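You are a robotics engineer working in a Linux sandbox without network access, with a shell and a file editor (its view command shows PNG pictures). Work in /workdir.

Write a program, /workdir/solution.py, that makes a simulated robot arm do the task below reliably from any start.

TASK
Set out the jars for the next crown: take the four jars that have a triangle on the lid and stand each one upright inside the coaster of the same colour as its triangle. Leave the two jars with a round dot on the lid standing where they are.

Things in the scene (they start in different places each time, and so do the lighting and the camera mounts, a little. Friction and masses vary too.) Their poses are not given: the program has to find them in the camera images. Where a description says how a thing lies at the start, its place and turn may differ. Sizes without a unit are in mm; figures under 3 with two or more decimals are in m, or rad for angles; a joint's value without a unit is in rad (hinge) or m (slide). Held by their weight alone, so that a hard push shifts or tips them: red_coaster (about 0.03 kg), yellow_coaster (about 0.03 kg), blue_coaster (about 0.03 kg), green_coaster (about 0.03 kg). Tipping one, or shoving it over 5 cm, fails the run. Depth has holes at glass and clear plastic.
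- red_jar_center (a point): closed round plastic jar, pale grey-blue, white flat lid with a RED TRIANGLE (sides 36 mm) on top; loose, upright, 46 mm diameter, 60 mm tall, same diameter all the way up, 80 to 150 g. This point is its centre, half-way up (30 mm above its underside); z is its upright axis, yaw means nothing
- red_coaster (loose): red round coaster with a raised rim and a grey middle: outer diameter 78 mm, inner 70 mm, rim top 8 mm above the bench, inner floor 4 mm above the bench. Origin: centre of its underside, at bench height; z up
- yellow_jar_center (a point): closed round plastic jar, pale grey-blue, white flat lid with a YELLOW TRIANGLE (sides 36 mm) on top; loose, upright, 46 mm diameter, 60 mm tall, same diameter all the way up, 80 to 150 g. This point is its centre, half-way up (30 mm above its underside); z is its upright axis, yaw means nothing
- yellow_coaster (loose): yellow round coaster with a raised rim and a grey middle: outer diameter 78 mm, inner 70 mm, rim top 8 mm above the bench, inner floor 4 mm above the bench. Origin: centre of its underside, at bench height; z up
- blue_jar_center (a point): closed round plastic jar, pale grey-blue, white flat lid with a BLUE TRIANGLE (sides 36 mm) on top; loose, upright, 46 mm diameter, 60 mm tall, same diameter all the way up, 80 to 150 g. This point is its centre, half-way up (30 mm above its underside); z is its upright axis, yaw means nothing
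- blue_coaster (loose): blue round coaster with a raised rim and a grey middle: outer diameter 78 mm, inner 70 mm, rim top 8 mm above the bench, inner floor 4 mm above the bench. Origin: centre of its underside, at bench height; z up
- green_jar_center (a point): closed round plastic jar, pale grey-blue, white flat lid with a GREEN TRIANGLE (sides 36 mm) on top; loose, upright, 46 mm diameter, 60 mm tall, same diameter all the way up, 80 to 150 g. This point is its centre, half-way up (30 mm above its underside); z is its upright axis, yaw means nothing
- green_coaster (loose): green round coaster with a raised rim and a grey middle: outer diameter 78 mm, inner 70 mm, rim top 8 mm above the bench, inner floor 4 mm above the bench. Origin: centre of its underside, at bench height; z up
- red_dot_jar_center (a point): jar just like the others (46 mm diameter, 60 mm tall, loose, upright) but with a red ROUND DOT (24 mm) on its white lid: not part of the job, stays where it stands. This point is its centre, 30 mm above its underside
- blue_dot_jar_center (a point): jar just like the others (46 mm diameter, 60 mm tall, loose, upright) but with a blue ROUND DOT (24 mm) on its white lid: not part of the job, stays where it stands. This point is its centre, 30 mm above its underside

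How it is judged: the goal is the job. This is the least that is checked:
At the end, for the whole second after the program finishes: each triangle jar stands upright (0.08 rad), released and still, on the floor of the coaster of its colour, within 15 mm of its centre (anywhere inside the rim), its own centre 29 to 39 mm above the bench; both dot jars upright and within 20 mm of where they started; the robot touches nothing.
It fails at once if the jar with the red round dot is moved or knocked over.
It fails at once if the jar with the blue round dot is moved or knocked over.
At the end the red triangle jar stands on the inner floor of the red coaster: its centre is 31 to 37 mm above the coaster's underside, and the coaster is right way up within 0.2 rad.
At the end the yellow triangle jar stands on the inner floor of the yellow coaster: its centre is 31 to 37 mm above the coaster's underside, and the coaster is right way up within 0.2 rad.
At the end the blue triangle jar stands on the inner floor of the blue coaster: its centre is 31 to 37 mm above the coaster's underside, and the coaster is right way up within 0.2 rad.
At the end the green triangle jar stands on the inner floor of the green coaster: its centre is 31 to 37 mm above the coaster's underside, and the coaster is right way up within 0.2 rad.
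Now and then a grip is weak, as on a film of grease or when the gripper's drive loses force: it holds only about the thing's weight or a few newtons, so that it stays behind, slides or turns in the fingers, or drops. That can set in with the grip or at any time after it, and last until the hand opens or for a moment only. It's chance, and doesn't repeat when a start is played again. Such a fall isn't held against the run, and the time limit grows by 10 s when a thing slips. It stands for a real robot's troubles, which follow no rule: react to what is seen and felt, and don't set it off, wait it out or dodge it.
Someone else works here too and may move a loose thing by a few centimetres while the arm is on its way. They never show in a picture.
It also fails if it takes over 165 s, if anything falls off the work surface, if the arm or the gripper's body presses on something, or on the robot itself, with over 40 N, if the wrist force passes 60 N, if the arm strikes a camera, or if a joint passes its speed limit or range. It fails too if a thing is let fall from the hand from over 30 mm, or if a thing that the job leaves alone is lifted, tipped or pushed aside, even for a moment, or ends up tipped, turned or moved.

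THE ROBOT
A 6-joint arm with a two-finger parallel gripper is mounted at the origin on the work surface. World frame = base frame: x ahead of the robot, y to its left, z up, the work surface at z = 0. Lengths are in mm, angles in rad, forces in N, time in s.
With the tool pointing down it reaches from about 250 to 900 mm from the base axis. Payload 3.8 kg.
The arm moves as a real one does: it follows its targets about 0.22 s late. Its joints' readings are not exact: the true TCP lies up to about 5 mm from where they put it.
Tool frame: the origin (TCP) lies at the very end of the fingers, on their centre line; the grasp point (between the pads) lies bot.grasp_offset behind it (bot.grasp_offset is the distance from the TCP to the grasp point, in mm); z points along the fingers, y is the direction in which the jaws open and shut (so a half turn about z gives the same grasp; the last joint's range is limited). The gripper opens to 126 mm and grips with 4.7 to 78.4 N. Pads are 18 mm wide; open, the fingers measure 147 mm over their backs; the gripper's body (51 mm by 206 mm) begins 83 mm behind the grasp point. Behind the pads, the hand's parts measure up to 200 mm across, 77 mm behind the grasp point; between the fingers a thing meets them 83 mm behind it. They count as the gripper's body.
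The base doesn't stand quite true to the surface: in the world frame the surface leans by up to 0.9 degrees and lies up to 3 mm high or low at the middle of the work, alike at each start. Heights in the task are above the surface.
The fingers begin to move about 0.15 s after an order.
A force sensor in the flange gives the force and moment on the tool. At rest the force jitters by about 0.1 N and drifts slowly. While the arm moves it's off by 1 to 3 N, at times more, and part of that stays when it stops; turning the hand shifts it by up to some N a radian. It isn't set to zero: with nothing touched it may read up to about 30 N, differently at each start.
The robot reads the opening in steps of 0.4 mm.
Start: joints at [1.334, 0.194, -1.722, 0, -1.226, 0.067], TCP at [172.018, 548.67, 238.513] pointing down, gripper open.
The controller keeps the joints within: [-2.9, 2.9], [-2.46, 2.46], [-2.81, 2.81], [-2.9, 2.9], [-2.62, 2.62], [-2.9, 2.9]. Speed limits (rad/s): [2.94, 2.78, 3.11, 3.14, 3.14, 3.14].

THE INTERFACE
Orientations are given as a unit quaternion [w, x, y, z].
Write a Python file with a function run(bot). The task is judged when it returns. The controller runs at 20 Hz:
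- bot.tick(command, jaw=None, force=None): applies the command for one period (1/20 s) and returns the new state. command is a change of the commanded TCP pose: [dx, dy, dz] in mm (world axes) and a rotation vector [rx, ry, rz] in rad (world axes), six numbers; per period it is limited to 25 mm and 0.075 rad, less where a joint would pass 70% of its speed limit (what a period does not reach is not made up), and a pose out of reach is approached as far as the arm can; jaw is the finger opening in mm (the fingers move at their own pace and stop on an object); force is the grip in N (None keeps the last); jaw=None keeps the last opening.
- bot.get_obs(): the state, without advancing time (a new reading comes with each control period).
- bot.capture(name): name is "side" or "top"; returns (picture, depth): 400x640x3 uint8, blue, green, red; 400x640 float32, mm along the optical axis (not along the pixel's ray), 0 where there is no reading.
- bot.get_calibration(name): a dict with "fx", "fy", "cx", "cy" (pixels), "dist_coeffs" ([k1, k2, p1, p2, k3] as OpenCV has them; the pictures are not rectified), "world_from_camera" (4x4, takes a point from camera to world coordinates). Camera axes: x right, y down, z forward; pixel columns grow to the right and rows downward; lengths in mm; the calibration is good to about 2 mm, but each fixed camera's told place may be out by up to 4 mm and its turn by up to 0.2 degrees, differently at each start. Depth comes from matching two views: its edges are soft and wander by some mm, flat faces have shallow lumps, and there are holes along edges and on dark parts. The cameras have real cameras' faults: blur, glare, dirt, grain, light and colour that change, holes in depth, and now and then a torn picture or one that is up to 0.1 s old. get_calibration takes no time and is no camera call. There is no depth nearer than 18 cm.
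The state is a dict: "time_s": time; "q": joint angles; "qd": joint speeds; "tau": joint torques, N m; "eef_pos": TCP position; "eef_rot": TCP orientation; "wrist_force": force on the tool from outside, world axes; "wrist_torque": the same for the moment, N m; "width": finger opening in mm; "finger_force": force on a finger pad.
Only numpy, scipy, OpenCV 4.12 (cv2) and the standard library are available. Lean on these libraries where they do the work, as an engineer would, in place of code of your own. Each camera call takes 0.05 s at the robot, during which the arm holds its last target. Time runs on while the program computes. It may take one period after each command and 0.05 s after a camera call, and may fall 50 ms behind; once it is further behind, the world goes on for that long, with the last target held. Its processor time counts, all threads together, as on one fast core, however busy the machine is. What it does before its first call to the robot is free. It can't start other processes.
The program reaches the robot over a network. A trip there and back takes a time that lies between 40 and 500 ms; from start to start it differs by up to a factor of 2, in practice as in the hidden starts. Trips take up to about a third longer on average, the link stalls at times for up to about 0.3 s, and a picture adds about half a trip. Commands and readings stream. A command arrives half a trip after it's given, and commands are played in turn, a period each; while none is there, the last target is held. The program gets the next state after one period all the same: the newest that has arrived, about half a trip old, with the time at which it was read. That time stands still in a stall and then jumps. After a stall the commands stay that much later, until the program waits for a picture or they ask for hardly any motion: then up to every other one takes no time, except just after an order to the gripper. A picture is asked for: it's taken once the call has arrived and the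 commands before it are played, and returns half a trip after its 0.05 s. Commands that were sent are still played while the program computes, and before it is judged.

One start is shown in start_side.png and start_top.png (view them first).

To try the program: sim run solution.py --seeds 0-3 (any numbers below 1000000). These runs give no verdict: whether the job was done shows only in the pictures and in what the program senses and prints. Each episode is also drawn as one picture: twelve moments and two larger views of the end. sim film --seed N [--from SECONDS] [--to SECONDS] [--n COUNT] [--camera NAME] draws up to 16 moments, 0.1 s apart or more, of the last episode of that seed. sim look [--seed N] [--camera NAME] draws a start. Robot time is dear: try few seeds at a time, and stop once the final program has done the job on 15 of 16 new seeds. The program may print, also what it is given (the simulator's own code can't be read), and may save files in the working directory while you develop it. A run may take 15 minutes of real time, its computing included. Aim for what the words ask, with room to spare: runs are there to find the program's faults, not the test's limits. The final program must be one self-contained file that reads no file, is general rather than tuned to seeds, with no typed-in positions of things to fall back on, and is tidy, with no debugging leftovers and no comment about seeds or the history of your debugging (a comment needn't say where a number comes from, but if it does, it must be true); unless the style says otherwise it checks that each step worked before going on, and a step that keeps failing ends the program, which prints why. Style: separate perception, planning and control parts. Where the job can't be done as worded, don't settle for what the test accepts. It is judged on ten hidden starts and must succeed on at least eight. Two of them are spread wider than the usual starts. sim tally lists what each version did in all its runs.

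View /workdir/start_side.png

View /workdir/start_top.png

```bash
cd /workdir; ls -la; sim --help; sim run --help; sim look --help; nproc; python3 -c "import cv2,scipy;print(cv2.__version__,scipy.__version__)"
```

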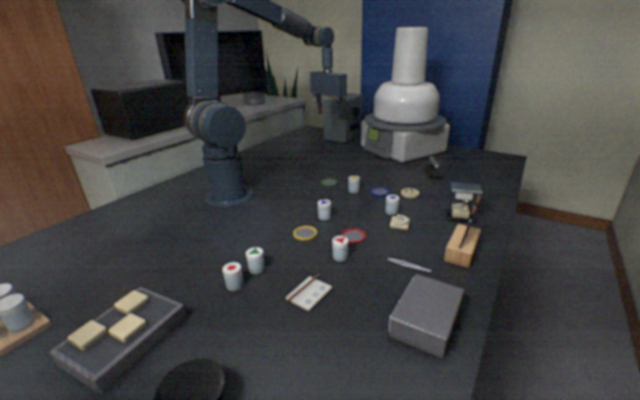

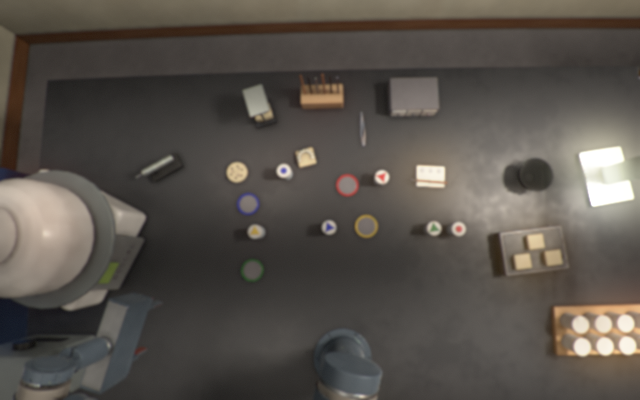

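```text
total 592
drwxr-xr-x  3 agent agent   4096 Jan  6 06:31 .
drwxr-xr-x 23 root  root    4096 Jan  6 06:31 ..
drwxr-xr-x  2 agent agent   4096 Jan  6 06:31 pics
-rw-r--r--  1 agent agent 324933 Jan  1  1970 start_side.png
-rw-r--r--  1 agent agent 266038 Jan  1  1970 start_top.png
usage: sim [-h] {run,look,film,tally} ...

positional arguments:
  {run,look,film,tally}

options:
  -h, --help            show this help message and exit
usage: sim run [-h] [--seeds SEEDS] [--film] program

positional arguments:
  program

options:
  -h, --help     show this help message and exit
  --seeds SEEDS
  --film
usage: sim look [-h] [--seed SEED] [--camera CAMERA]

options:
  -h, --help       show this help message and exit
  --seed SEED
  --camera CAMERA
4
4.12.0 1.16.1
```

```bash
cd /workdir; mkdir -p data; cat > probe.py <<'E'
import numpy as np, pickle, time, os
def run(bot):
    o=bot.get_obs(); print(o, bot.grasp_offset, [a for a in dir(bot) if not a.startswith('_')])
    d={'cal':{n:bot.get_calibration(n) for n in('top','side')},'top':[],'side':[]}
    for i in range(4):
        for n in('top','side'):
            d[n].append(bot.capture(n)); print(bot.get_obs()['time_s'],end=' ')
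    print(d['cal'])
    k=len(os.listdir('/workdir/data'))
    pickle.dump(d,open('/workdir/data/%d_%d.pkl'%(k,int(d['cal']['top']['world_from_camera'][0][3]*1000)),'wb'))
E
sim run probe.py --seeds 0-7; ls data pics
```

```text
seed 0: ran (3.09 s)
  peaks (forces smoothed over 0.04 s; joint_speed as a share of its limit): {'wrist_N': 0.03, 'joint_speed': 0.0}
  printed:
    {'time_s': 0.0, 'q': array([ 1.33418919e+00,  1.94217604e-01, -1.72381694e+00,  7.13777822e-05,
           -1.22569383e+00,  6.71959784e-02]), 'qd': array([ 0.00025774, -0.00018739, -0.00085957, -0.00036141, -0.00036707,
           -0.00034933]), 'tau': array([ 4.74960219e-01, -3.43949405e+01,  2.33104795e+01, -8.28479661e-01,
           -4.53524129e-02,  2.22932233e-03]), 'eef_pos': array([171.8155833 , 547.90477525, 237.41147047]), 'eef_rot': array([ 6.62837006e-04,  8.05969274e-01,  5.91956407e-01, -8.37912271e-04]), 'wrist_force': array([  8.85941701,  17.11656681, -28.67591098]), 'wrist_torque': array([ 0.4343636 , -0.54123955, -0.1879531 ]), 'finger_force': 0.0, 'width': 126.324} 11.5 ['Unreachable', 'capture', 'get_calibration', 'get_obs', 'grasp_offset', 'tick']
    0.1667 0.3917 0.6167 0.8167 1.05 1.25 1.4917 1.7167 {'top': {'fx': 335.14285714285717, 'fy': 335.14285714285717, 'cx': 330.92857142857144, 'cy': 207.21428571428572, 'dist_coeffs': array([-0.0305,  0.    ,  0.    ,  0.    ,  0.    ]), 'world_from_camera': array([[-5.89252046e-03, -9.91585942e-01,  1.29315880e-01,
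             3.76434601e+02],
           [-9.99967480e-01,  6.55499757e-03,  4.69791189e-03,
            -3.76129186e+00],
           [-5.50604867e-03, -1.29283993e-01, -9.91592322e-01,
             1.18107774e+03],
           [ 0.00000000e+00,  0.00000000e+00,  0.00000000e+00,
             1.00000000e+00]])}, 'side': {'fx': 334.0, 'fy': 334.0, 'cx': 330.64285714285717, 'cy': 208.07142857142858, 'dist_coeffs': array([-0.0295,  0.    ,  0.    ,  0.    ,  0.    ]), 'world_from_camera': array([[ 8.65701205e-01,  2.58943582e-01, -4.28380258e-01,
             1.01306828e+03],
           [ 4.99843647e-01, -4.01387152e-01,  7.67492465e-01,
            -8.68597727e+02],
           [ 2.67909160e-02, -8.78542302e-01, -4.76912645e-01,
             5.94058907e+02],
           [ 0.00000000e+00,  0.00000000e+00,  0.00000000e+00,
             1.00000000e+00]])}}
seed 1: ran (3.78 s)
  peaks (forces smoothed over 0.04 s; joint_speed as a share of its limit): {'wrist_N': 0.03, 'joint_speed': 0.0}
  printed:
    {'time_s': 0.0, 'q': array([ 1.33419110e+00,  1.94219352e-01, -1.72381960e+00,  6.94793716e-05,
           -1.22569329e+00,  6.72010230e-02]), 'qd': array([-2.43405145e-04,  1.65882919e-04, -7.52685672e-04, -8.99537437e-05,
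            1.02746706e-03,  2.82998219e-04]), 'tau': array([ 4.76181924e-01, -3.44023281e+01,  2.33132678e+01, -8.27643002e-01,
           -3.91268784e-02,  5.22216436e-03]), 'eef_pos': array([171.81483873, 547.90369752, 237.40927732]), 'eef_rot': array([ 6.64769688e-04,  8.05970010e-01,  5.91955401e-01, -8.38812917e-04]), 'wrist_force': array([  2.57346441, -16.25443274,  -7.39276382]), 'wrist_torque': array([-0.17851294,  0.06088405, -0.18306097]), 'finger_force': 0.0, 'width': 126.324} 11.5 ['Unreachable', 'capture', 'get_calibration', 'get_obs', 'grasp_offset', 'tick']
    0.225 0.4833 0.8583 1.175 1.4583 1.7667 2.1 2.4083 {'top': {'fx': 335.14285714285717, 'fy': 335.14285714285717, 'cx': 330.92857142857144, 'cy': 207.21428571428572, 'dist_coeffs': array([-0.0305,  0.    ,  0.    ,  0.    ,  0.    ]), 'world_from_camera': array([[-2.00349887e-02, -9.90181221e-01,  1.38346483e-01,
             3.61095285e+02],
           [-9.99751613e-01,  2.11924856e-02,  6.89854169e-03,
             5.88595489e+00],
           [-9.76271228e-03, -1.38173908e-01, -9.90359864e-01,
             1.20359218e+03],
           [ 0.00000000e+00,  0.00000000e+00,  0.00000000e+00,
             1.00000000e+00]])}, 'side': {'fx': 334.0, 'fy': 334.0, 'cx': 330.64285714285717, 'cy': 208.07142857142858, 'dist_coeffs': array([-0.0295,  0.    ,  0.    ,  0.    ,  0.    ]), 'world_from_camera': array([[ 8.74474836e-01,  2.30549422e-01, -4.26779481e-01,
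             1.01238583e+03],
           [ 4.85001174e-01, -4.30485149e-01,  7.61220334e-01,
            -8.54168249e+02],
           [-8.22332051e-03, -8.72656576e-01, -4.88265171e-01,
             6.08338192e+02],
           [ 0.00000000e+00,  0.00000000e+00,  0.00000000e+00,
             1.00000000e+00]])}}
seed 2: ran (3.25 s)
  peaks (forces smoothed over 0.04 s; joint_speed as a share of its limit): {'wrist_N': 0.03, 'joint_speed': 0.0}
  printed:
    {'time_s': 0.0, 'q': array([ 1.33419366e+00,  1.94219417e-01, -1.72381837e+00,  7.11999304e-05,
           -1.22569536e+00,  6.72025531e-02]), 'qd': array([-0.00033378, -0.00028658,  0.00032701,  0.00020168,  0.00067632,
           -0.00088221]), 'tau': array([ 4.74980458e-01, -3.44072942e+01,  2.33102593e+01, -8.28591972e-01,
           -4.48412130e-02, -4.08239117e-03]), 'eef_pos': array([171.81285743, 547.90415768, 237.409748  ]), 'eef_rot': array([ 6.64447343e-04,  8.05969876e-01,  5.91955583e-01, -8.39682517e-04]), 'wrist_force': array([ -0.6616021 ,  -6.24598608, -24.59204862]), 'wrist_torque': array([ 0.19650363,  0.3441814 , -0.09143801]), 'finger_force': 0.0, 'width': 126.324} 11.5 ['Unreachable', 'capture', 'get_calibration', 'get_obs', 'grasp_offset', 'tick']
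    0.2417 0.475 0.7167 0.9417 1.1833 1.4167 1.6417 1.8917 {'top': {'fx': 335.14285714285717, 'fy': 335.14285714285717, 'cx': 330.92857142857144, 'cy': 207.21428571428572, 'dist_coeffs': array([-0.0305,  0.    ,  0.    ,  0.    ,  0.    ]), 'world_from_camera': array([[ 1.45352029e-02, -9.91005706e-01,  1.33027890e-01,
             3.70727802e+02],
           [-9.99700419e-01, -1.70234176e-02, -1.75862040e-02,
             2.37735246e+01],
           [ 1.96926178e-02, -1.32732418e-01, -9.90956258e-01,
             1.20693330e+03],
           [ 0.00000000e+00,  0.00000000e+00,  0.00000000e+00,
             1.00000000e+00]])}, 'side': {'fx': 334.0, 'fy': 334.0, 'cx': 330.64285714285717, 'cy': 208.07142857142858, 'dist_coeffs': array([-0.0295,  0.    ,  0.    ,  0.    ,  0.    ]), 'world_from_camera': array([[ 8.64565865e-01,  2.78862223e-01, -4.18045124e-01,
             1.00781541e+03],
           [ 5.01777502e-01, -4.33872221e-01,  7.48314262e-01,
            -8.51630396e+02],
           [ 2.72984117e-02, -8.56732605e-01, -5.15037902e-01,
             6.29700723e+02],
           [ 0.00000000e+00,  0.00000000e+00,  0.00000000e+00,
             1.00000000e+00]])}}
seed 3: ran (3.02 s)
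  peaks (forces smoothed over 0.04 s; joint_speed as a share of its limit): {'wrist_N': 0.03, 'joint_speed': 0.0}
  printed:
    {'time_s': 0.0, 'q': array([ 1.33419181e+00,  1.94219074e-01, -1.72382028e+00,  7.09831904e-05,
           -1.22569072e+00,  6.72000181e-02]), 'qd': array([-4.53124381e-04,  4.00221939e-04, -5.45306563e-05,  3.45939046e-04,
            9.40362740e-05, -7.12022743e-04]), 'tau': array([ 4.70265175e-01, -3.44156376e+01,  2.33089901e+01, -8.22271431e-01,
           -4.21826948e-02, -8.32107521e-04]), 'eef_pos': array([171.81409148, 547.90445174, 237.40902987]), 'eef_rot': array([ 6.63530494e-04,  8.05969653e-01,  5.91955890e-01, -8.38441003e-04]), 'wrist_force': array([ 8.05987262, -0.05826111,  0.70219332]), 'wrist_torque': array([-0.00254149, -0.10513909, -0.05271976]), 'finger_force': 0.0, 'width': 126.324} 11.5 ['Unreachable', 'capture', 'get_calibration', 'get_obs', 'grasp_offset', 'tick']
    0.1583 0.3917 0.6 0.8167 1.0333 1.2417 1.4583 1.65 {'top': {'fx': 335.14285714285717, 'fy': 335.14285714285717, 'cx': 330.92857142857144, 'cy': 207.21428571428572, 'dist_coeffs': array([-0.0305,  0.    ,  0.    ,  0.    ,  0.    ]), 'world_from_camera': array([[ 2.34430077e-02, -9.94332228e-01,  1.03700748e-01,
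             3.83971781e+02],
           [-9.99590891e-01, -2.16133184e-02,  1.87327280e-02,
             6.84051606e+00],
           [-1.63852379e-02, -1.04097474e-01, -9.94432119e-01,
             1.20831795e+03],
           [ 0.00000000e+00,  0.00000000e+00,  0.00000000e+00,
             1.00000000e+00]])}, 'side': {'fx': 334.0, 'fy': 334.0, 'cx': 330.64285714285717, 'cy': 208.07142857142858, 'dist_coeffs': array([-0.0295,  0.    ,  0.    ,  0.    ,  0.    ]), 'world_from_camera': array([[ 8.63147950e-01,  2.59646687e-01, -4.33081072e-01,
             9.92663501e+02],
           [ 5.04452316e-01, -4.05281751e-01,  7.62413644e-01,
            -8.46658327e+02],
           [ 2.24383218e-02, -8.76544523e-01, -4.80797485e-01,
             5.93699266e+02],
           [ 0.00000000e+00,  0.00000000e+00,  0.00000000e+00,
             1.00000000e+00]])}}
seed 4: ran (3.15 s)
  peaks (forces smoothed over 0.04 s; joint_speed as a share of its limit): {'wrist_N': 0.03, 'joint_speed': 0.0}
  printed:
    {'time_s': 0.0, 'q': array([ 1.33419155e+00,  1.94219432e-01, -1.72381891e+00,  7.25124551e-05,
           -1.22569289e+00,  6.71998881e-02]), 'qd': array([-1.83854977e-04,  2.09741165e-04, -3.39970309e-04, -3.83274799e-04,
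           -9.72835565e-05, -1.76947123e-04]), 'tau': array([ 4.73997948e-01, -3.44116654e+01,  2.33089649e+01, -8.26357831e-01,
           -4.98795690e-02, -3.10712034e-03]), 'eef_pos': array([171.81372967, 547.90443228, 237.40941016]), 'eef_rot': array([ 6.63354746e-04,  8.05969846e-01,  5.91955625e-01, -8.39348586e-04]), 'wrist_force': array([-20.02988814,  -1.65174115,  -6.07225896]), 'wrist_torque': array([ 0.01802742,  0.62789885, -0.21629922]), 'finger_force': 0.0, 'width': 126.324} 11.5 ['Unreachable', 'capture', 'get_calibration', 'get_obs', 'grasp_offset', 'tick']
    0.1833 0.4 0.6083 0.8667 1.1167 1.275 1.5417 1.7917 {'top': {'fx': 335.14285714285717, 'fy': 335.14285714285717, 'cx': 330.92857142857144, 'cy': 207.21428571428572, 'dist_coeffs': array([-0.0305,  0.    ,  0.    ,  0.    ,  0.    ]), 'world_from_camera': array([[ 1.35319633e-02, -9.89903657e-01,  1.41094419e-01,
             3.61683885e+02],
           [-9.99679218e-01, -1.03722464e-02,  2.31057887e-02,
            -6.95839826e+00],
           [-2.14090387e-02, -1.41361825e-01, -9.89726471e-01,
             1.20776680e+03],
           [ 0.00000000e+00,  0.00000000e+00,  0.00000000e+00,
             1.00000000e+00]])}, 'side': {'fx': 334.0, 'fy': 334.0, 'cx': 330.64285714285717, 'cy': 208.07142857142858, 'dist_coeffs': array([-0.0295,  0.    ,  0.    ,  0.    ,  0.    ]), 'world_from_camera': array([[ 8.50131899e-01,  2.67599340e-01, -4.53504517e-01,
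             1.02791450e+03],
           [ 5.26224689e-01, -4.00572275e-01,  7.50086281e-01,
            -8.80732095e+02],
           [ 1.90612579e-02, -8.76317548e-01, -4.81356648e-01,
             6.22837566e+02],
           [ 0.00000000e+00,  0.00000000e+00,  0.00000000e+00,
             1.00000000e+00]])}}
seed 5: ran (4.35 s, 0.06 s of it while the program computed)
  peaks (forces smoothed over 0.04 s; joint_speed as a share of its limit): {'wrist_N': 0.03, 'joint_speed': 0.0}
  printed:
    {'time_s': 0.0, 'q': array([ 1.33419196e+00,  1.94217410e-01, -1.72381941e+00,  6.80747420e-05,
           -1.22569253e+00,  6.71974916e-02]), 'qd': array([ 9.22712351e-05,  8.02963395e-04, -4.87149780e-04, -7.06610758e-04,
            4.60552897e-04, -3.60727372e-04]), 'tau': array([ 4.74555210e-01, -3.44219909e+01,  2.33033220e+01, -8.23761175e-01,
           -5.13916454e-02,  2.59868184e-03]), 'eef_pos': array([171.81493845, 547.90425384, 237.4105537 ]), 'eef_rot': array([ 6.64340514e-04,  8.05968571e-01,  5.91957364e-01, -8.37281663e-04]), 'wrist_force': array([  3.95375517, -20.14594022,  -3.92579643]), 'wrist_torque': array([-1.19151659, -0.39891144,  0.83808605]), 'finger_force': 0.0, 'width': 126.324} 11.5 ['Unreachable', 'capture', 'get_calibration', 'get_obs', 'grasp_offset', 'tick']
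    0.5 0.825 1.1583 1.5 1.7917 2.175 2.6333 2.9583 {'top': {'fx': 335.14285714285717, 'fy': 335.14285714285717, 'cx': 330.92857142857144, 'cy': 207.21428571428572, 'dist_coeffs': array([-0.0305,  0.    ,  0.    ,  0.    ,  0.    ]), 'world_from_camera': array([[-1.49932708e-02, -9.92140996e-01,  1.24223374e-01,
             3.70126199e+02],
           [-9.99843625e-01,  1.37113598e-02, -1.11679796e-02,
             1.84462445e+01],
           [ 9.37693898e-03, -1.24371393e-01, -9.92191428e-01,
             1.19515684e+03],
           [ 0.00000000e+00,  0.00000000e+00,  0.00000000e+00,
             1.00000000e+00]])}, 'side': {'fx': 334.0, 'fy': 334.0, 'cx': 330.64285714285717, 'cy': 208.07142857142858, 'dist_coeffs': array([-0.0295,  0.    ,  0.    ,  0.    ,  0.    ]), 'world_from_camera': array([[ 8.74849573e-01,  2.27064675e-01, -4.27878322e-01,
             9.96453994e+02],
           [ 4.84358904e-01, -4.20802340e-01,  7.67021410e-01,
            -8.57314990e+02],
           [-5.88873188e-03, -8.78275028e-01, -4.78119544e-01,
             6.12433780e+02],
           [ 0.00000000e+00,  0.00000000e+00,  0.00000000e+00,
             1.00000000e+00]])}}
seed 6: ran (3.79 s)
  peaks (forces smoothed over 0.04 s; joint_speed as a share of its limit): {'wrist_N': 0.03, 'joint_speed': 0.0}
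  printed:
    {'time_s': 0.0, 'q': array([ 1.33418902e+00,  1.94217097e-01, -1.72381948e+00,  7.01649841e-05,
           -1.22569600e+00,  6.72022239e-02]), 'qd': array([-4.96419968e-04,  6.62946316e-04, -8.04508654e-05, -4.40495495e-04,
            5.03115798e-06, -1.22881715e-04]), 'tau': array([ 4.72246089e-01, -3.44122600e+01,  2.33098866e+01, -8.21078274e-01,
           -3.94494822e-02,  2.49500732e-03]), 'eef_pos': array([171.81558881, 547.90268568, 237.41059627]), 'eef_rot': array([ 6.64629279e-04,  8.05971050e-01,  5.91953986e-01, -8.39147376e-04]), 'wrist_force': array([-8.97147543, 22.74970181,  2.53979409]), 'wrist_torque': array([0.59851909, 0.20746288, 0.1950467 ]), 'finger_force': 0.0, 'width': 126.324} 11.5 ['Unreachable', 'capture', 'get_calibration', 'get_obs', 'grasp_offset', 'tick']
    0.175 0.525 0.825 1.2583 1.5167 1.8333 2.1333 2.4167 {'top': {'fx': 335.14285714285717, 'fy': 335.14285714285717, 'cx': 330.92857142857144, 'cy': 207.21428571428572, 'dist_coeffs': array([-0.0305,  0.    ,  0.    ,  0.    ,  0.    ]), 'world_from_camera': array([[ 1.19431614e-02, -9.93595409e-01,  1.12363358e-01,
             3.98162668e+02],
           [-9.99913170e-01, -1.12415029e-02,  6.87607372e-03,
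            -8.05887352e+00],
           [-5.56890226e-03, -1.12435724e-01, -9.93643394e-01,
             1.19631627e+03],
           [ 0.00000000e+00,  0.00000000e+00,  0.00000000e+00,
             1.00000000e+00]])}, 'side': {'fx': 334.0, 'fy': 334.0, 'cx': 330.64285714285717, 'cy': 208.07142857142858, 'dist_coeffs': array([-0.0295,  0.    ,  0.    ,  0.    ,  0.    ]), 'world_from_camera': array([[ 8.52535535e-01,  2.76573856e-01, -4.43497535e-01,
             1.01388218e+03],
           [ 5.21002987e-01, -3.81985863e-01,  7.63310348e-01,
            -8.70000707e+02],
           [ 4.17018979e-02, -8.81812737e-01, -4.69752327e-01,
             6.05747111e+02],
           [ 0.00000000e+00,  0.00000000e+00,  0.00000000e+00,
             1.00000000e+00]])}}
seed 7: ran (4.17 s)
  peaks (forces smoothed over 0.04 s; joint_speed as a share of its limit): {'wrist_N': 0.03, 'joint_speed': 0.0}
  printed:
    {'time_s': 0.0, 'q': array([ 1.33418972e+00,  1.94219497e-01, -1.72381988e+00,  6.73423298e-05,
           -1.22569288e+00,  6.71981093e-02]), 'qd': array([-3.93635341e-04,  6.55083517e-05, -9.55488599e-05,  5.47254474e-06,
            8.38113473e-04, -7.68236618e-04]), 'tau': array([ 4.73851661e-01, -3.44059081e+01,  2.33053202e+01, -8.15705479e-01,
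           -4.91580362e-02, -7.85901952e-03]), 'eef_pos': array([171.81628045, 547.90332017, 237.40916519]), 'eef_rot': array([ 6.65541117e-04,  8.05969342e-01,  5.91956311e-01, -8.38172099e-04]), 'wrist_force': array([  4.77562511, -15.98273345,   1.78034924]), 'wrist_torque': array([-0.33723366, -0.10274629,  0.02149604]), 'finger_force': 0.0, 'width': 126.324} 11.5 ['Unreachable', 'capture', 'get_calibration', 'get_obs', 'grasp_offset', 'tick']
    0.2917 0.6667 1.0167 1.275 1.7167 2.0667 2.4167 2.775 {'top': {'fx': 335.14285714285717, 'fy': 335.14285714285717, 'cx': 330.92857142857144, 'cy': 207.21428571428572, 'dist_coeffs': array([-0.0305,  0.    ,  0.    ,  0.    ,  0.    ]), 'world_from_camera': array([[ 2.90266455e-02, -9.89748752e-01,  1.39838701e-01,
             3.58619285e+02],
           [-9.99372138e-01, -2.58917467e-02,  2.41856989e-02,
            -2.35928709e+00],
           [-2.03170971e-02, -1.40452931e-01, -9.89878876e-01,
             1.18699276e+03],
           [ 0.00000000e+00,  0.00000000e+00,  0.00000000e+00,
             1.00000000e+00]])}, 'side': {'fx': 334.0, 'fy': 334.0, 'cx': 330.64285714285717, 'cy': 208.07142857142858, 'dist_coeffs': array([-0.0295,  0.    ,  0.    ,  0.    ,  0.    ]), 'world_from_camera': array([[ 8.78761427e-01,  2.27147131e-01, -4.19741035e-01,
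             9.94857810e+02],
           [ 4.77152440e-01, -4.36925040e-01,  7.62510366e-01,
            -8.74115069e+02],
           [-1.01933266e-02, -8.70345156e-01, -4.92336679e-01,
             6.12987543e+02],
           [ 0.00000000e+00,  0.00000000e+00,  0.00000000e+00,
             1.00000000e+00]])}}
8 run
data:
0_383971.pkl
1_376434.pkl
2_370727.pkl
3_361095.pkl
4_361683.pkl
5_370126.pkl
6_398162.pkl
7_358619.pkl

pics:
```

```bash
cd /workdir; cat > v.py <<'E'
import pickle,glob,cv2,numpy as np
fs=sorted(glob.glob('data/*.pkl'))
ims=[];
for f in fs:
    d=pickle.load(open(f,'rb')); ims.append(d['top'][0][0])
cv2.imwrite('pics/all.png',np.vstack([np.hstack(ims[i:i+2]) for i in range(0,8,2)]))
d=pickle.load(open(fs[1],'rb'))
def pts(dep,c):
    K=np.array([[c['fx'],0,c['cx']],[0,c['fy'],c['cy']],[0,0,1]])
    u,v=np.meshgrid(np.arange(640.),np.arange(400.))
    n=cv2.undistortPoints(np.dstack([u,v]).reshape(-1,1,2),K,c['dist_coeffs']).reshape(400,640,2)
    P=np.dstack([n*dep[...,None],dep]);T=c['world_from_camera']
    return P@T[:3,:3].T+T[:3,3]
out=[]
for k in (0,1):
    im,dep=d['top'][k]
    z=pts(dep,d['cal']['top'])[...,2]
    zz=cv2.applyColorMap(np.clip((z+20)*2.5,0,255).astype(np.uint8),cv2.COLORMAP_TURBO);zz[dep==0]=0
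    out.append(np.hstack([cv2.resize(a[130:300,210:490],None,fx=3.4,fy=3.4,interpolation=cv2.INTER_NEAREST) for a in (im,zz)]))
cv2.imwrite('pics/z.png',np.vstack(out))
E
python3 v.py
```

View /workdir/pics/all.png

View /workdir/pics/z.png

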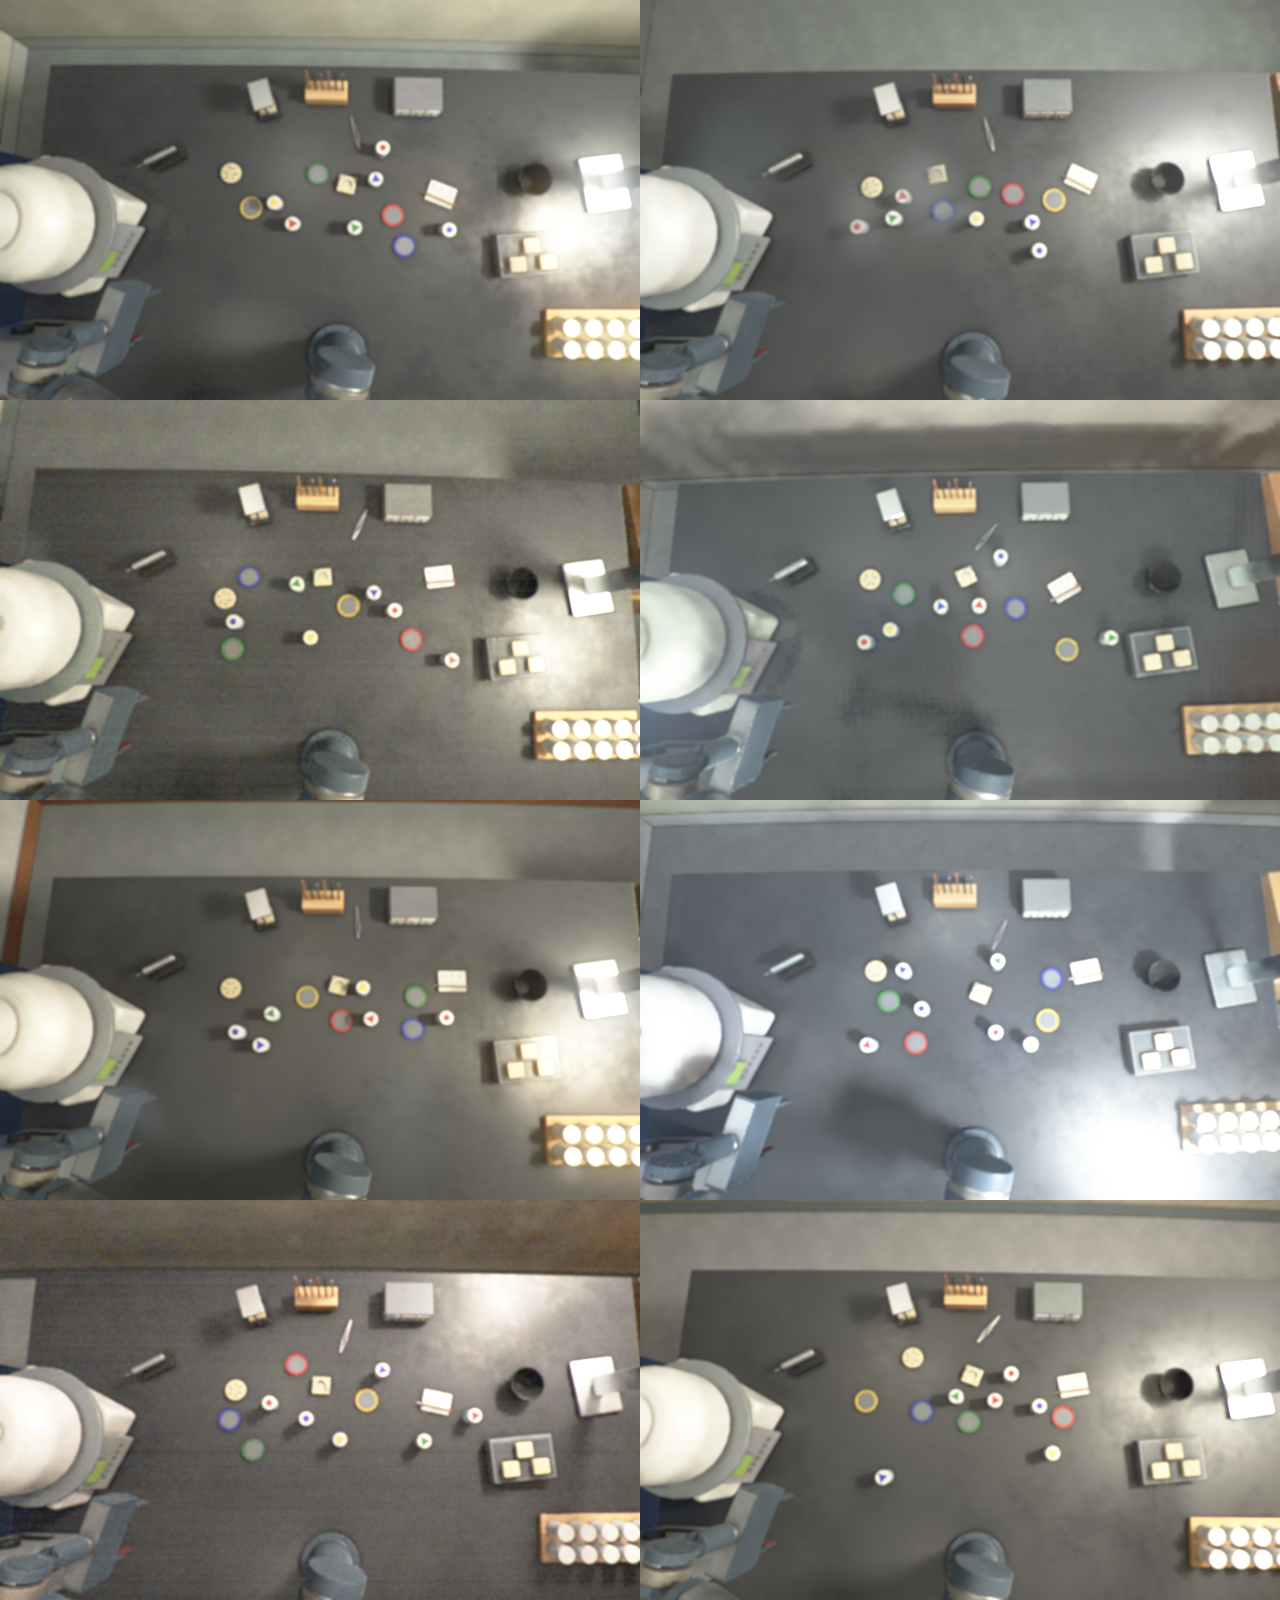

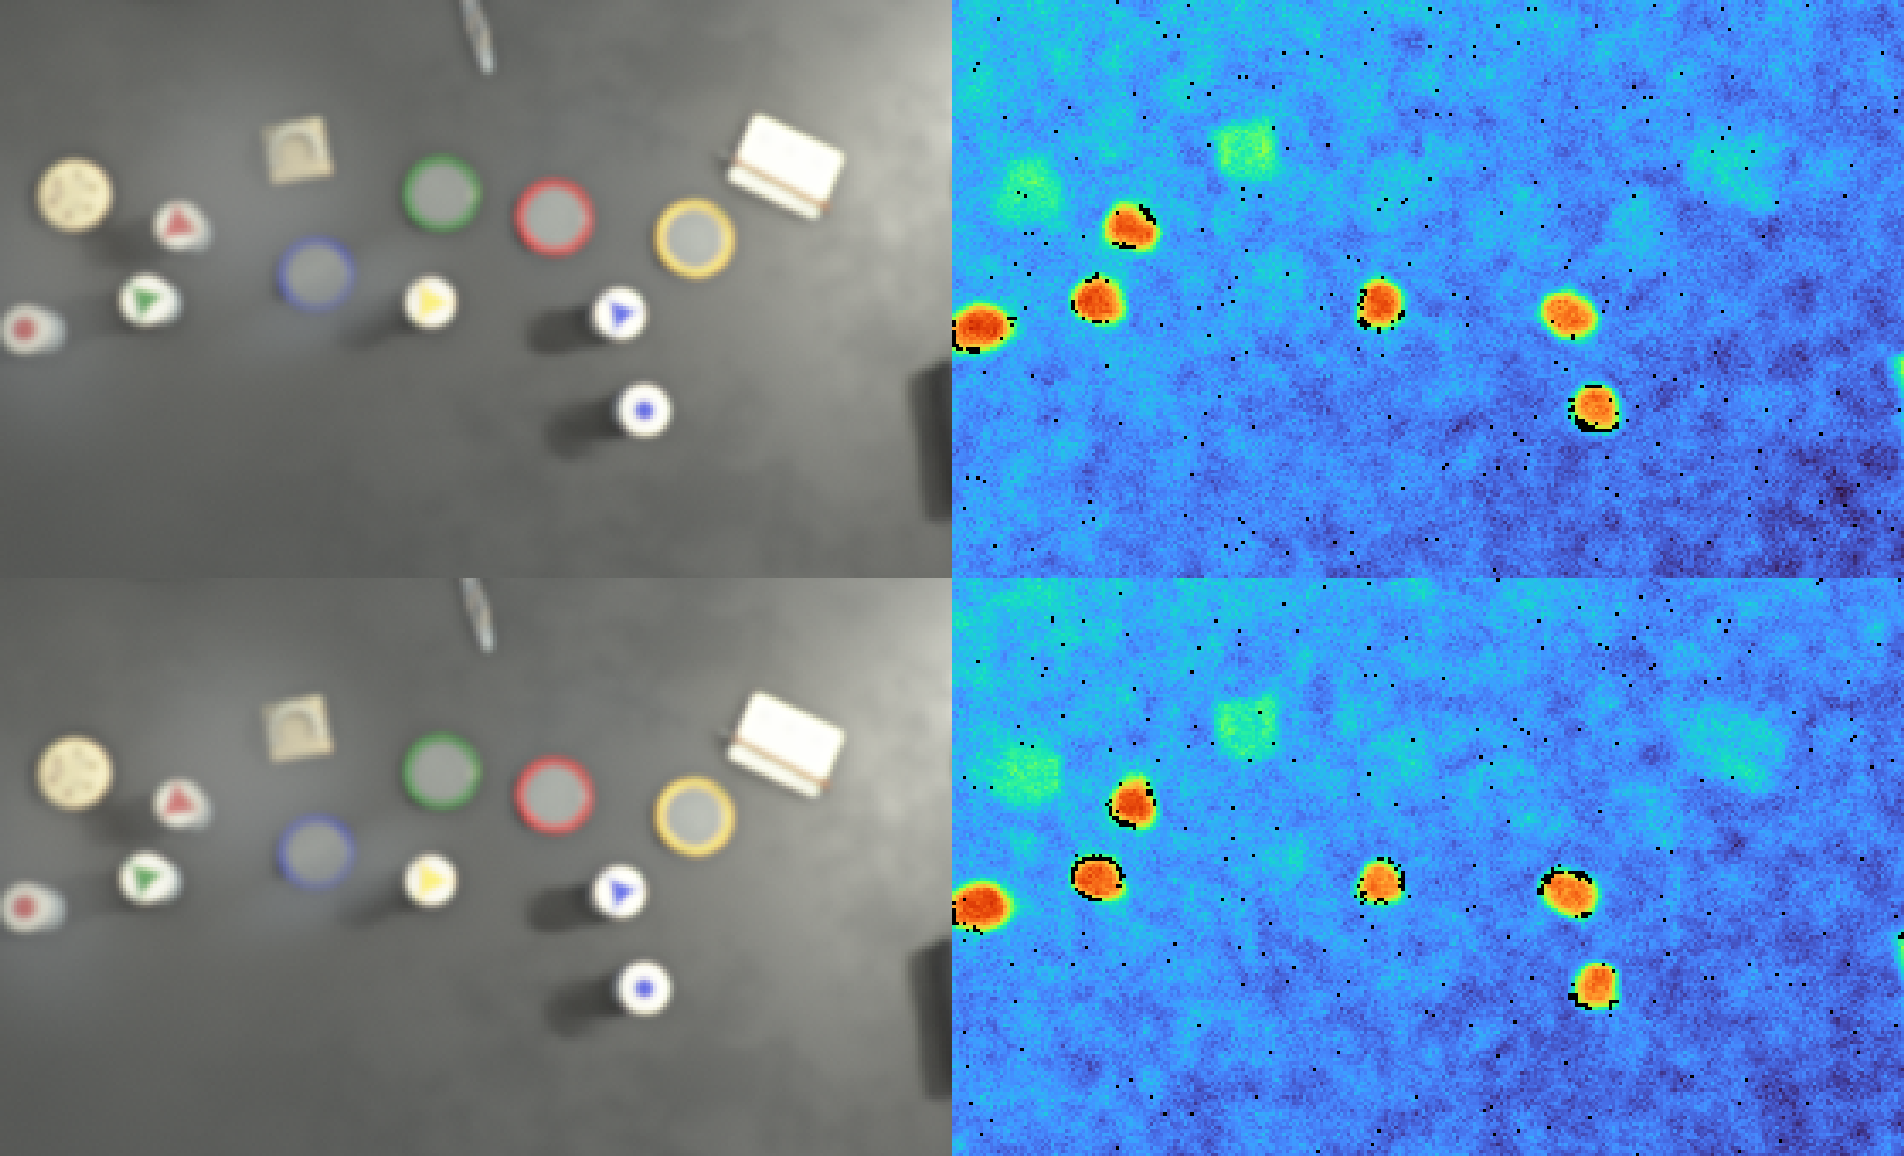

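```bash
cd /workdir; cat > v2.py <<'E'
import pickle,glob,cv2,numpy as np
from scipy import ndimage as ni
fs=sorted(glob.glob('data/*.pkl'))
def K(c): return np.array([[c['fx'],0,c['cx']],[0,c['fy'],c['cy']],[0,0,1]])
def pts(dep,c):
    u,v=np.meshgrid(np.arange(640.),np.arange(400.))
    n=cv2.undistortPoints(np.dstack([u,v]).reshape(-1,1,2),K(c),c['dist_coeffs']).reshape(400,640,2)
    P=np.dstack([n*dep[...,None],dep]);T=c['world_from_camera']
    return P@T[:3,:3].T+T[:3,3]
def proj(P,c):
    T=np.linalg.inv(c['world_from_camera'])
    return cv2.projectPoints(P.reshape(-1,3)@T[:3,:3].T+T[:3,3],np.zeros(3),np.zeros(3),K(c),c['dist_coeffs'])[0].reshape(P.shape[:-1]+(2,)).astype(np.float32)
rows=[];sides=[];hs=[]
for f in fs:
    d=pickle.load(open(f,'rb'))
    pl={}
    for n in('side','top'):
        D=np.array([x[1] for x in d[n]]);dep=D.sum(0)/np.maximum((D>0).sum(0),1)
        P=pts(dep,d['cal'][n]);m=(dep>0)&(P[...,0]>200)&(P[...,0]<750)&(abs(P[...,1])<500)&(abs(P[...,2])<25)
        Q=P[m];A=np.c_[Q[:,0]-450,Q[:,1],np.ones(len(Q))];k=np.ones(len(Q),bool)
        for i in range(6):
            p=np.linalg.lstsq(A[k],Q[k,2],rcond=None)[0];r=Q[:,2]-A@p;k=abs(r)<2.2*r[k].std()
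        print(n,p.round(4),r[k].std().round(2),end=' ')
    H=P[...,2]-p[0]*(P[...,0]-450)-p[1]*P[...,1]-p[2]
    hh=cv2.applyColorMap(np.clip((H+10)*2,0,255).astype(np.uint8),cv2.COLORMAP_TURBO);hs.append(hh)
    m=(dep>0)&(H>48)&(H<75)&(P[...,0]>200)&(P[...,0]<730)&(abs(P[...,1])<520)
    l,n=ni.label(m);row=[]
    im=np.mean([x[0] for x in d['top']],0).astype(np.uint8)
    print()
    for i in range(1,n+1):
        if (l==i).sum()<60: continue
        c=P[l==i].mean(0);print('  ',c.round(),(l==i).sum(),np.percentile(H[l==i],70).round(1))
        g=np.arange(-40,40,.5);X,Y=np.meshgrid(c[0]+g,c[1]+g,indexing='ij')
        uv=proj(np.dstack([X,Y,p[0]*(X-450)+p[1]*Y+p[2]+60]),d['cal']['top'])
        row.append(cv2.remap(im,uv,None,cv2.INTER_CUBIC))
    row=(row+[np.zeros((160,160,3),np.uint8)]*7)[:7];rows.append(np.hstack(row))
    sides.append(cv2.resize(d['side'][0][0][150:330,180:500],None,fx=2.5,fy=2.5,interpolation=cv2.INTER_CUBIC))
cv2.imwrite('pics/lids.png',np.vstack(rows))
cv2.imwrite('pics/sides.png',np.vstack([np.hstack(sides[i:i+2]) for i in range(0,8,2)]))
cv2.imwrite('pics/h.png',np.vstack([np.hstack(hs[i:i+2]) for i in range(0,4,2)]))
E
python3 v2.py
```

View /workdir/pics/lids.png

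View /workdir/pics/sides.png

View /workdir/pics/h.png

```text
side [ 0.0142  0.0053 -2.9357] 1.91 top [ 0.0148  0.0055 -4.8361] 2.03 
   [ 714. -145.   56.] 78 60.0
   [ 605. -124.   54.] 106 60.4
   [517. 226.  54.] 92 59.7
   [444. 161.  51.] 71 57.8
   [437. -56.  51.] 91 59.2
   [ 436. -381.   49.] 107 58.5
side [ 0.0107  0.009  -1.2453] 1.83 top [ 0.0141  0.0086 -1.6672] 2.01 
   [561. 235.  58.] 96 59.2
   [489. 267.  58.] 109 60.0
   [483. -13.  56.] 94 59.9
   [ 471. -200.   54.] 109 59.6
   [461. 383.  60.] 131 61.4
   [ 382. -224.   53.] 91 60.9
side [ 0.0167  0.009  -5.7697] 1.86 top [0.0163 0.0077 5.9357] 1.98 
   [604. 125.  65.] 78 58.1
   [ 579. -141.   62.] 94 57.3
   [ 520. -214.   62.] 94 59.6
   [471. 337.  65.] 111 58.3
   [420.  73.  62.] 93 58.6
   [ 352. -407.   57.] 98 57.4
side [ 0.0139  0.0079 -1.3187] 1.77 top [ 0.0129  0.0113 -4.224 ] 2.01 
   [699. -93.  55.] 99 60.3
   [530. -15.  53.] 90 58.8
   [526. 120.  55.] 89 60.4
   [453. 297.  55.] 93 58.3
   [ 410. -463.   48.] 130 60.1
   [407. 380.  55.] 93 57.8
side [ 0.0121  0.0104 -5.5671] 1.92 top [ 0.0124  0.0068 -4.4368] 2.08 
   [601. -88.  53.] 88 58.1
   [500. 229.  55.] 91 60.1
   [ 495. -376.   49.] 120 58.3
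   [ 485. -116.   52.] 92 59.8
   [437. 344.  56.] 77 61.4
   [393. 263.  54.] 133 59.9
side [ 0.015   0.0091 -0.8737] 1.96 top [0.0147 0.0081 0.517 ] 2.03 
   [671. -87.  61.] 98 61.1
   [645. 241.  61.] 95 57.7
   [513. 173.  59.] 84 59.5
   [426. -76.  58.] 116 62.0
   [ 384. -194.   56.] 121 61.3
   [390. 357.  59.] 108 59.2
side [ 0.0167  0.0071 -4.5746] 1.94 top [ 0.0147  0.0044 -0.3583] 1.97 
   [ 659. -173.   60.] 108 61.0
   [540. 211.  57.] 86 56.8
   [ 507. -488.   57.] 124 61.6
   [492.  85.  57.] 95 59.3
   [419. -30.  56.] 98 60.4
   [ 414. -317.   55.] 127 60.3
side [0.0131 0.0077 0.9133] 1.71 top [0.0164 0.0064 3.5898] 1.98 
   [ 636. -108.   61.] 85 57.9
   [554.  80.  61.] 86 57.9
   [543. -52.  61.] 110 58.8
   [ 529. -204.   60.] 90 59.2
   [ 373. -246.   58.] 104 60.4
   [278. 315.  60.] 104 59.3
```

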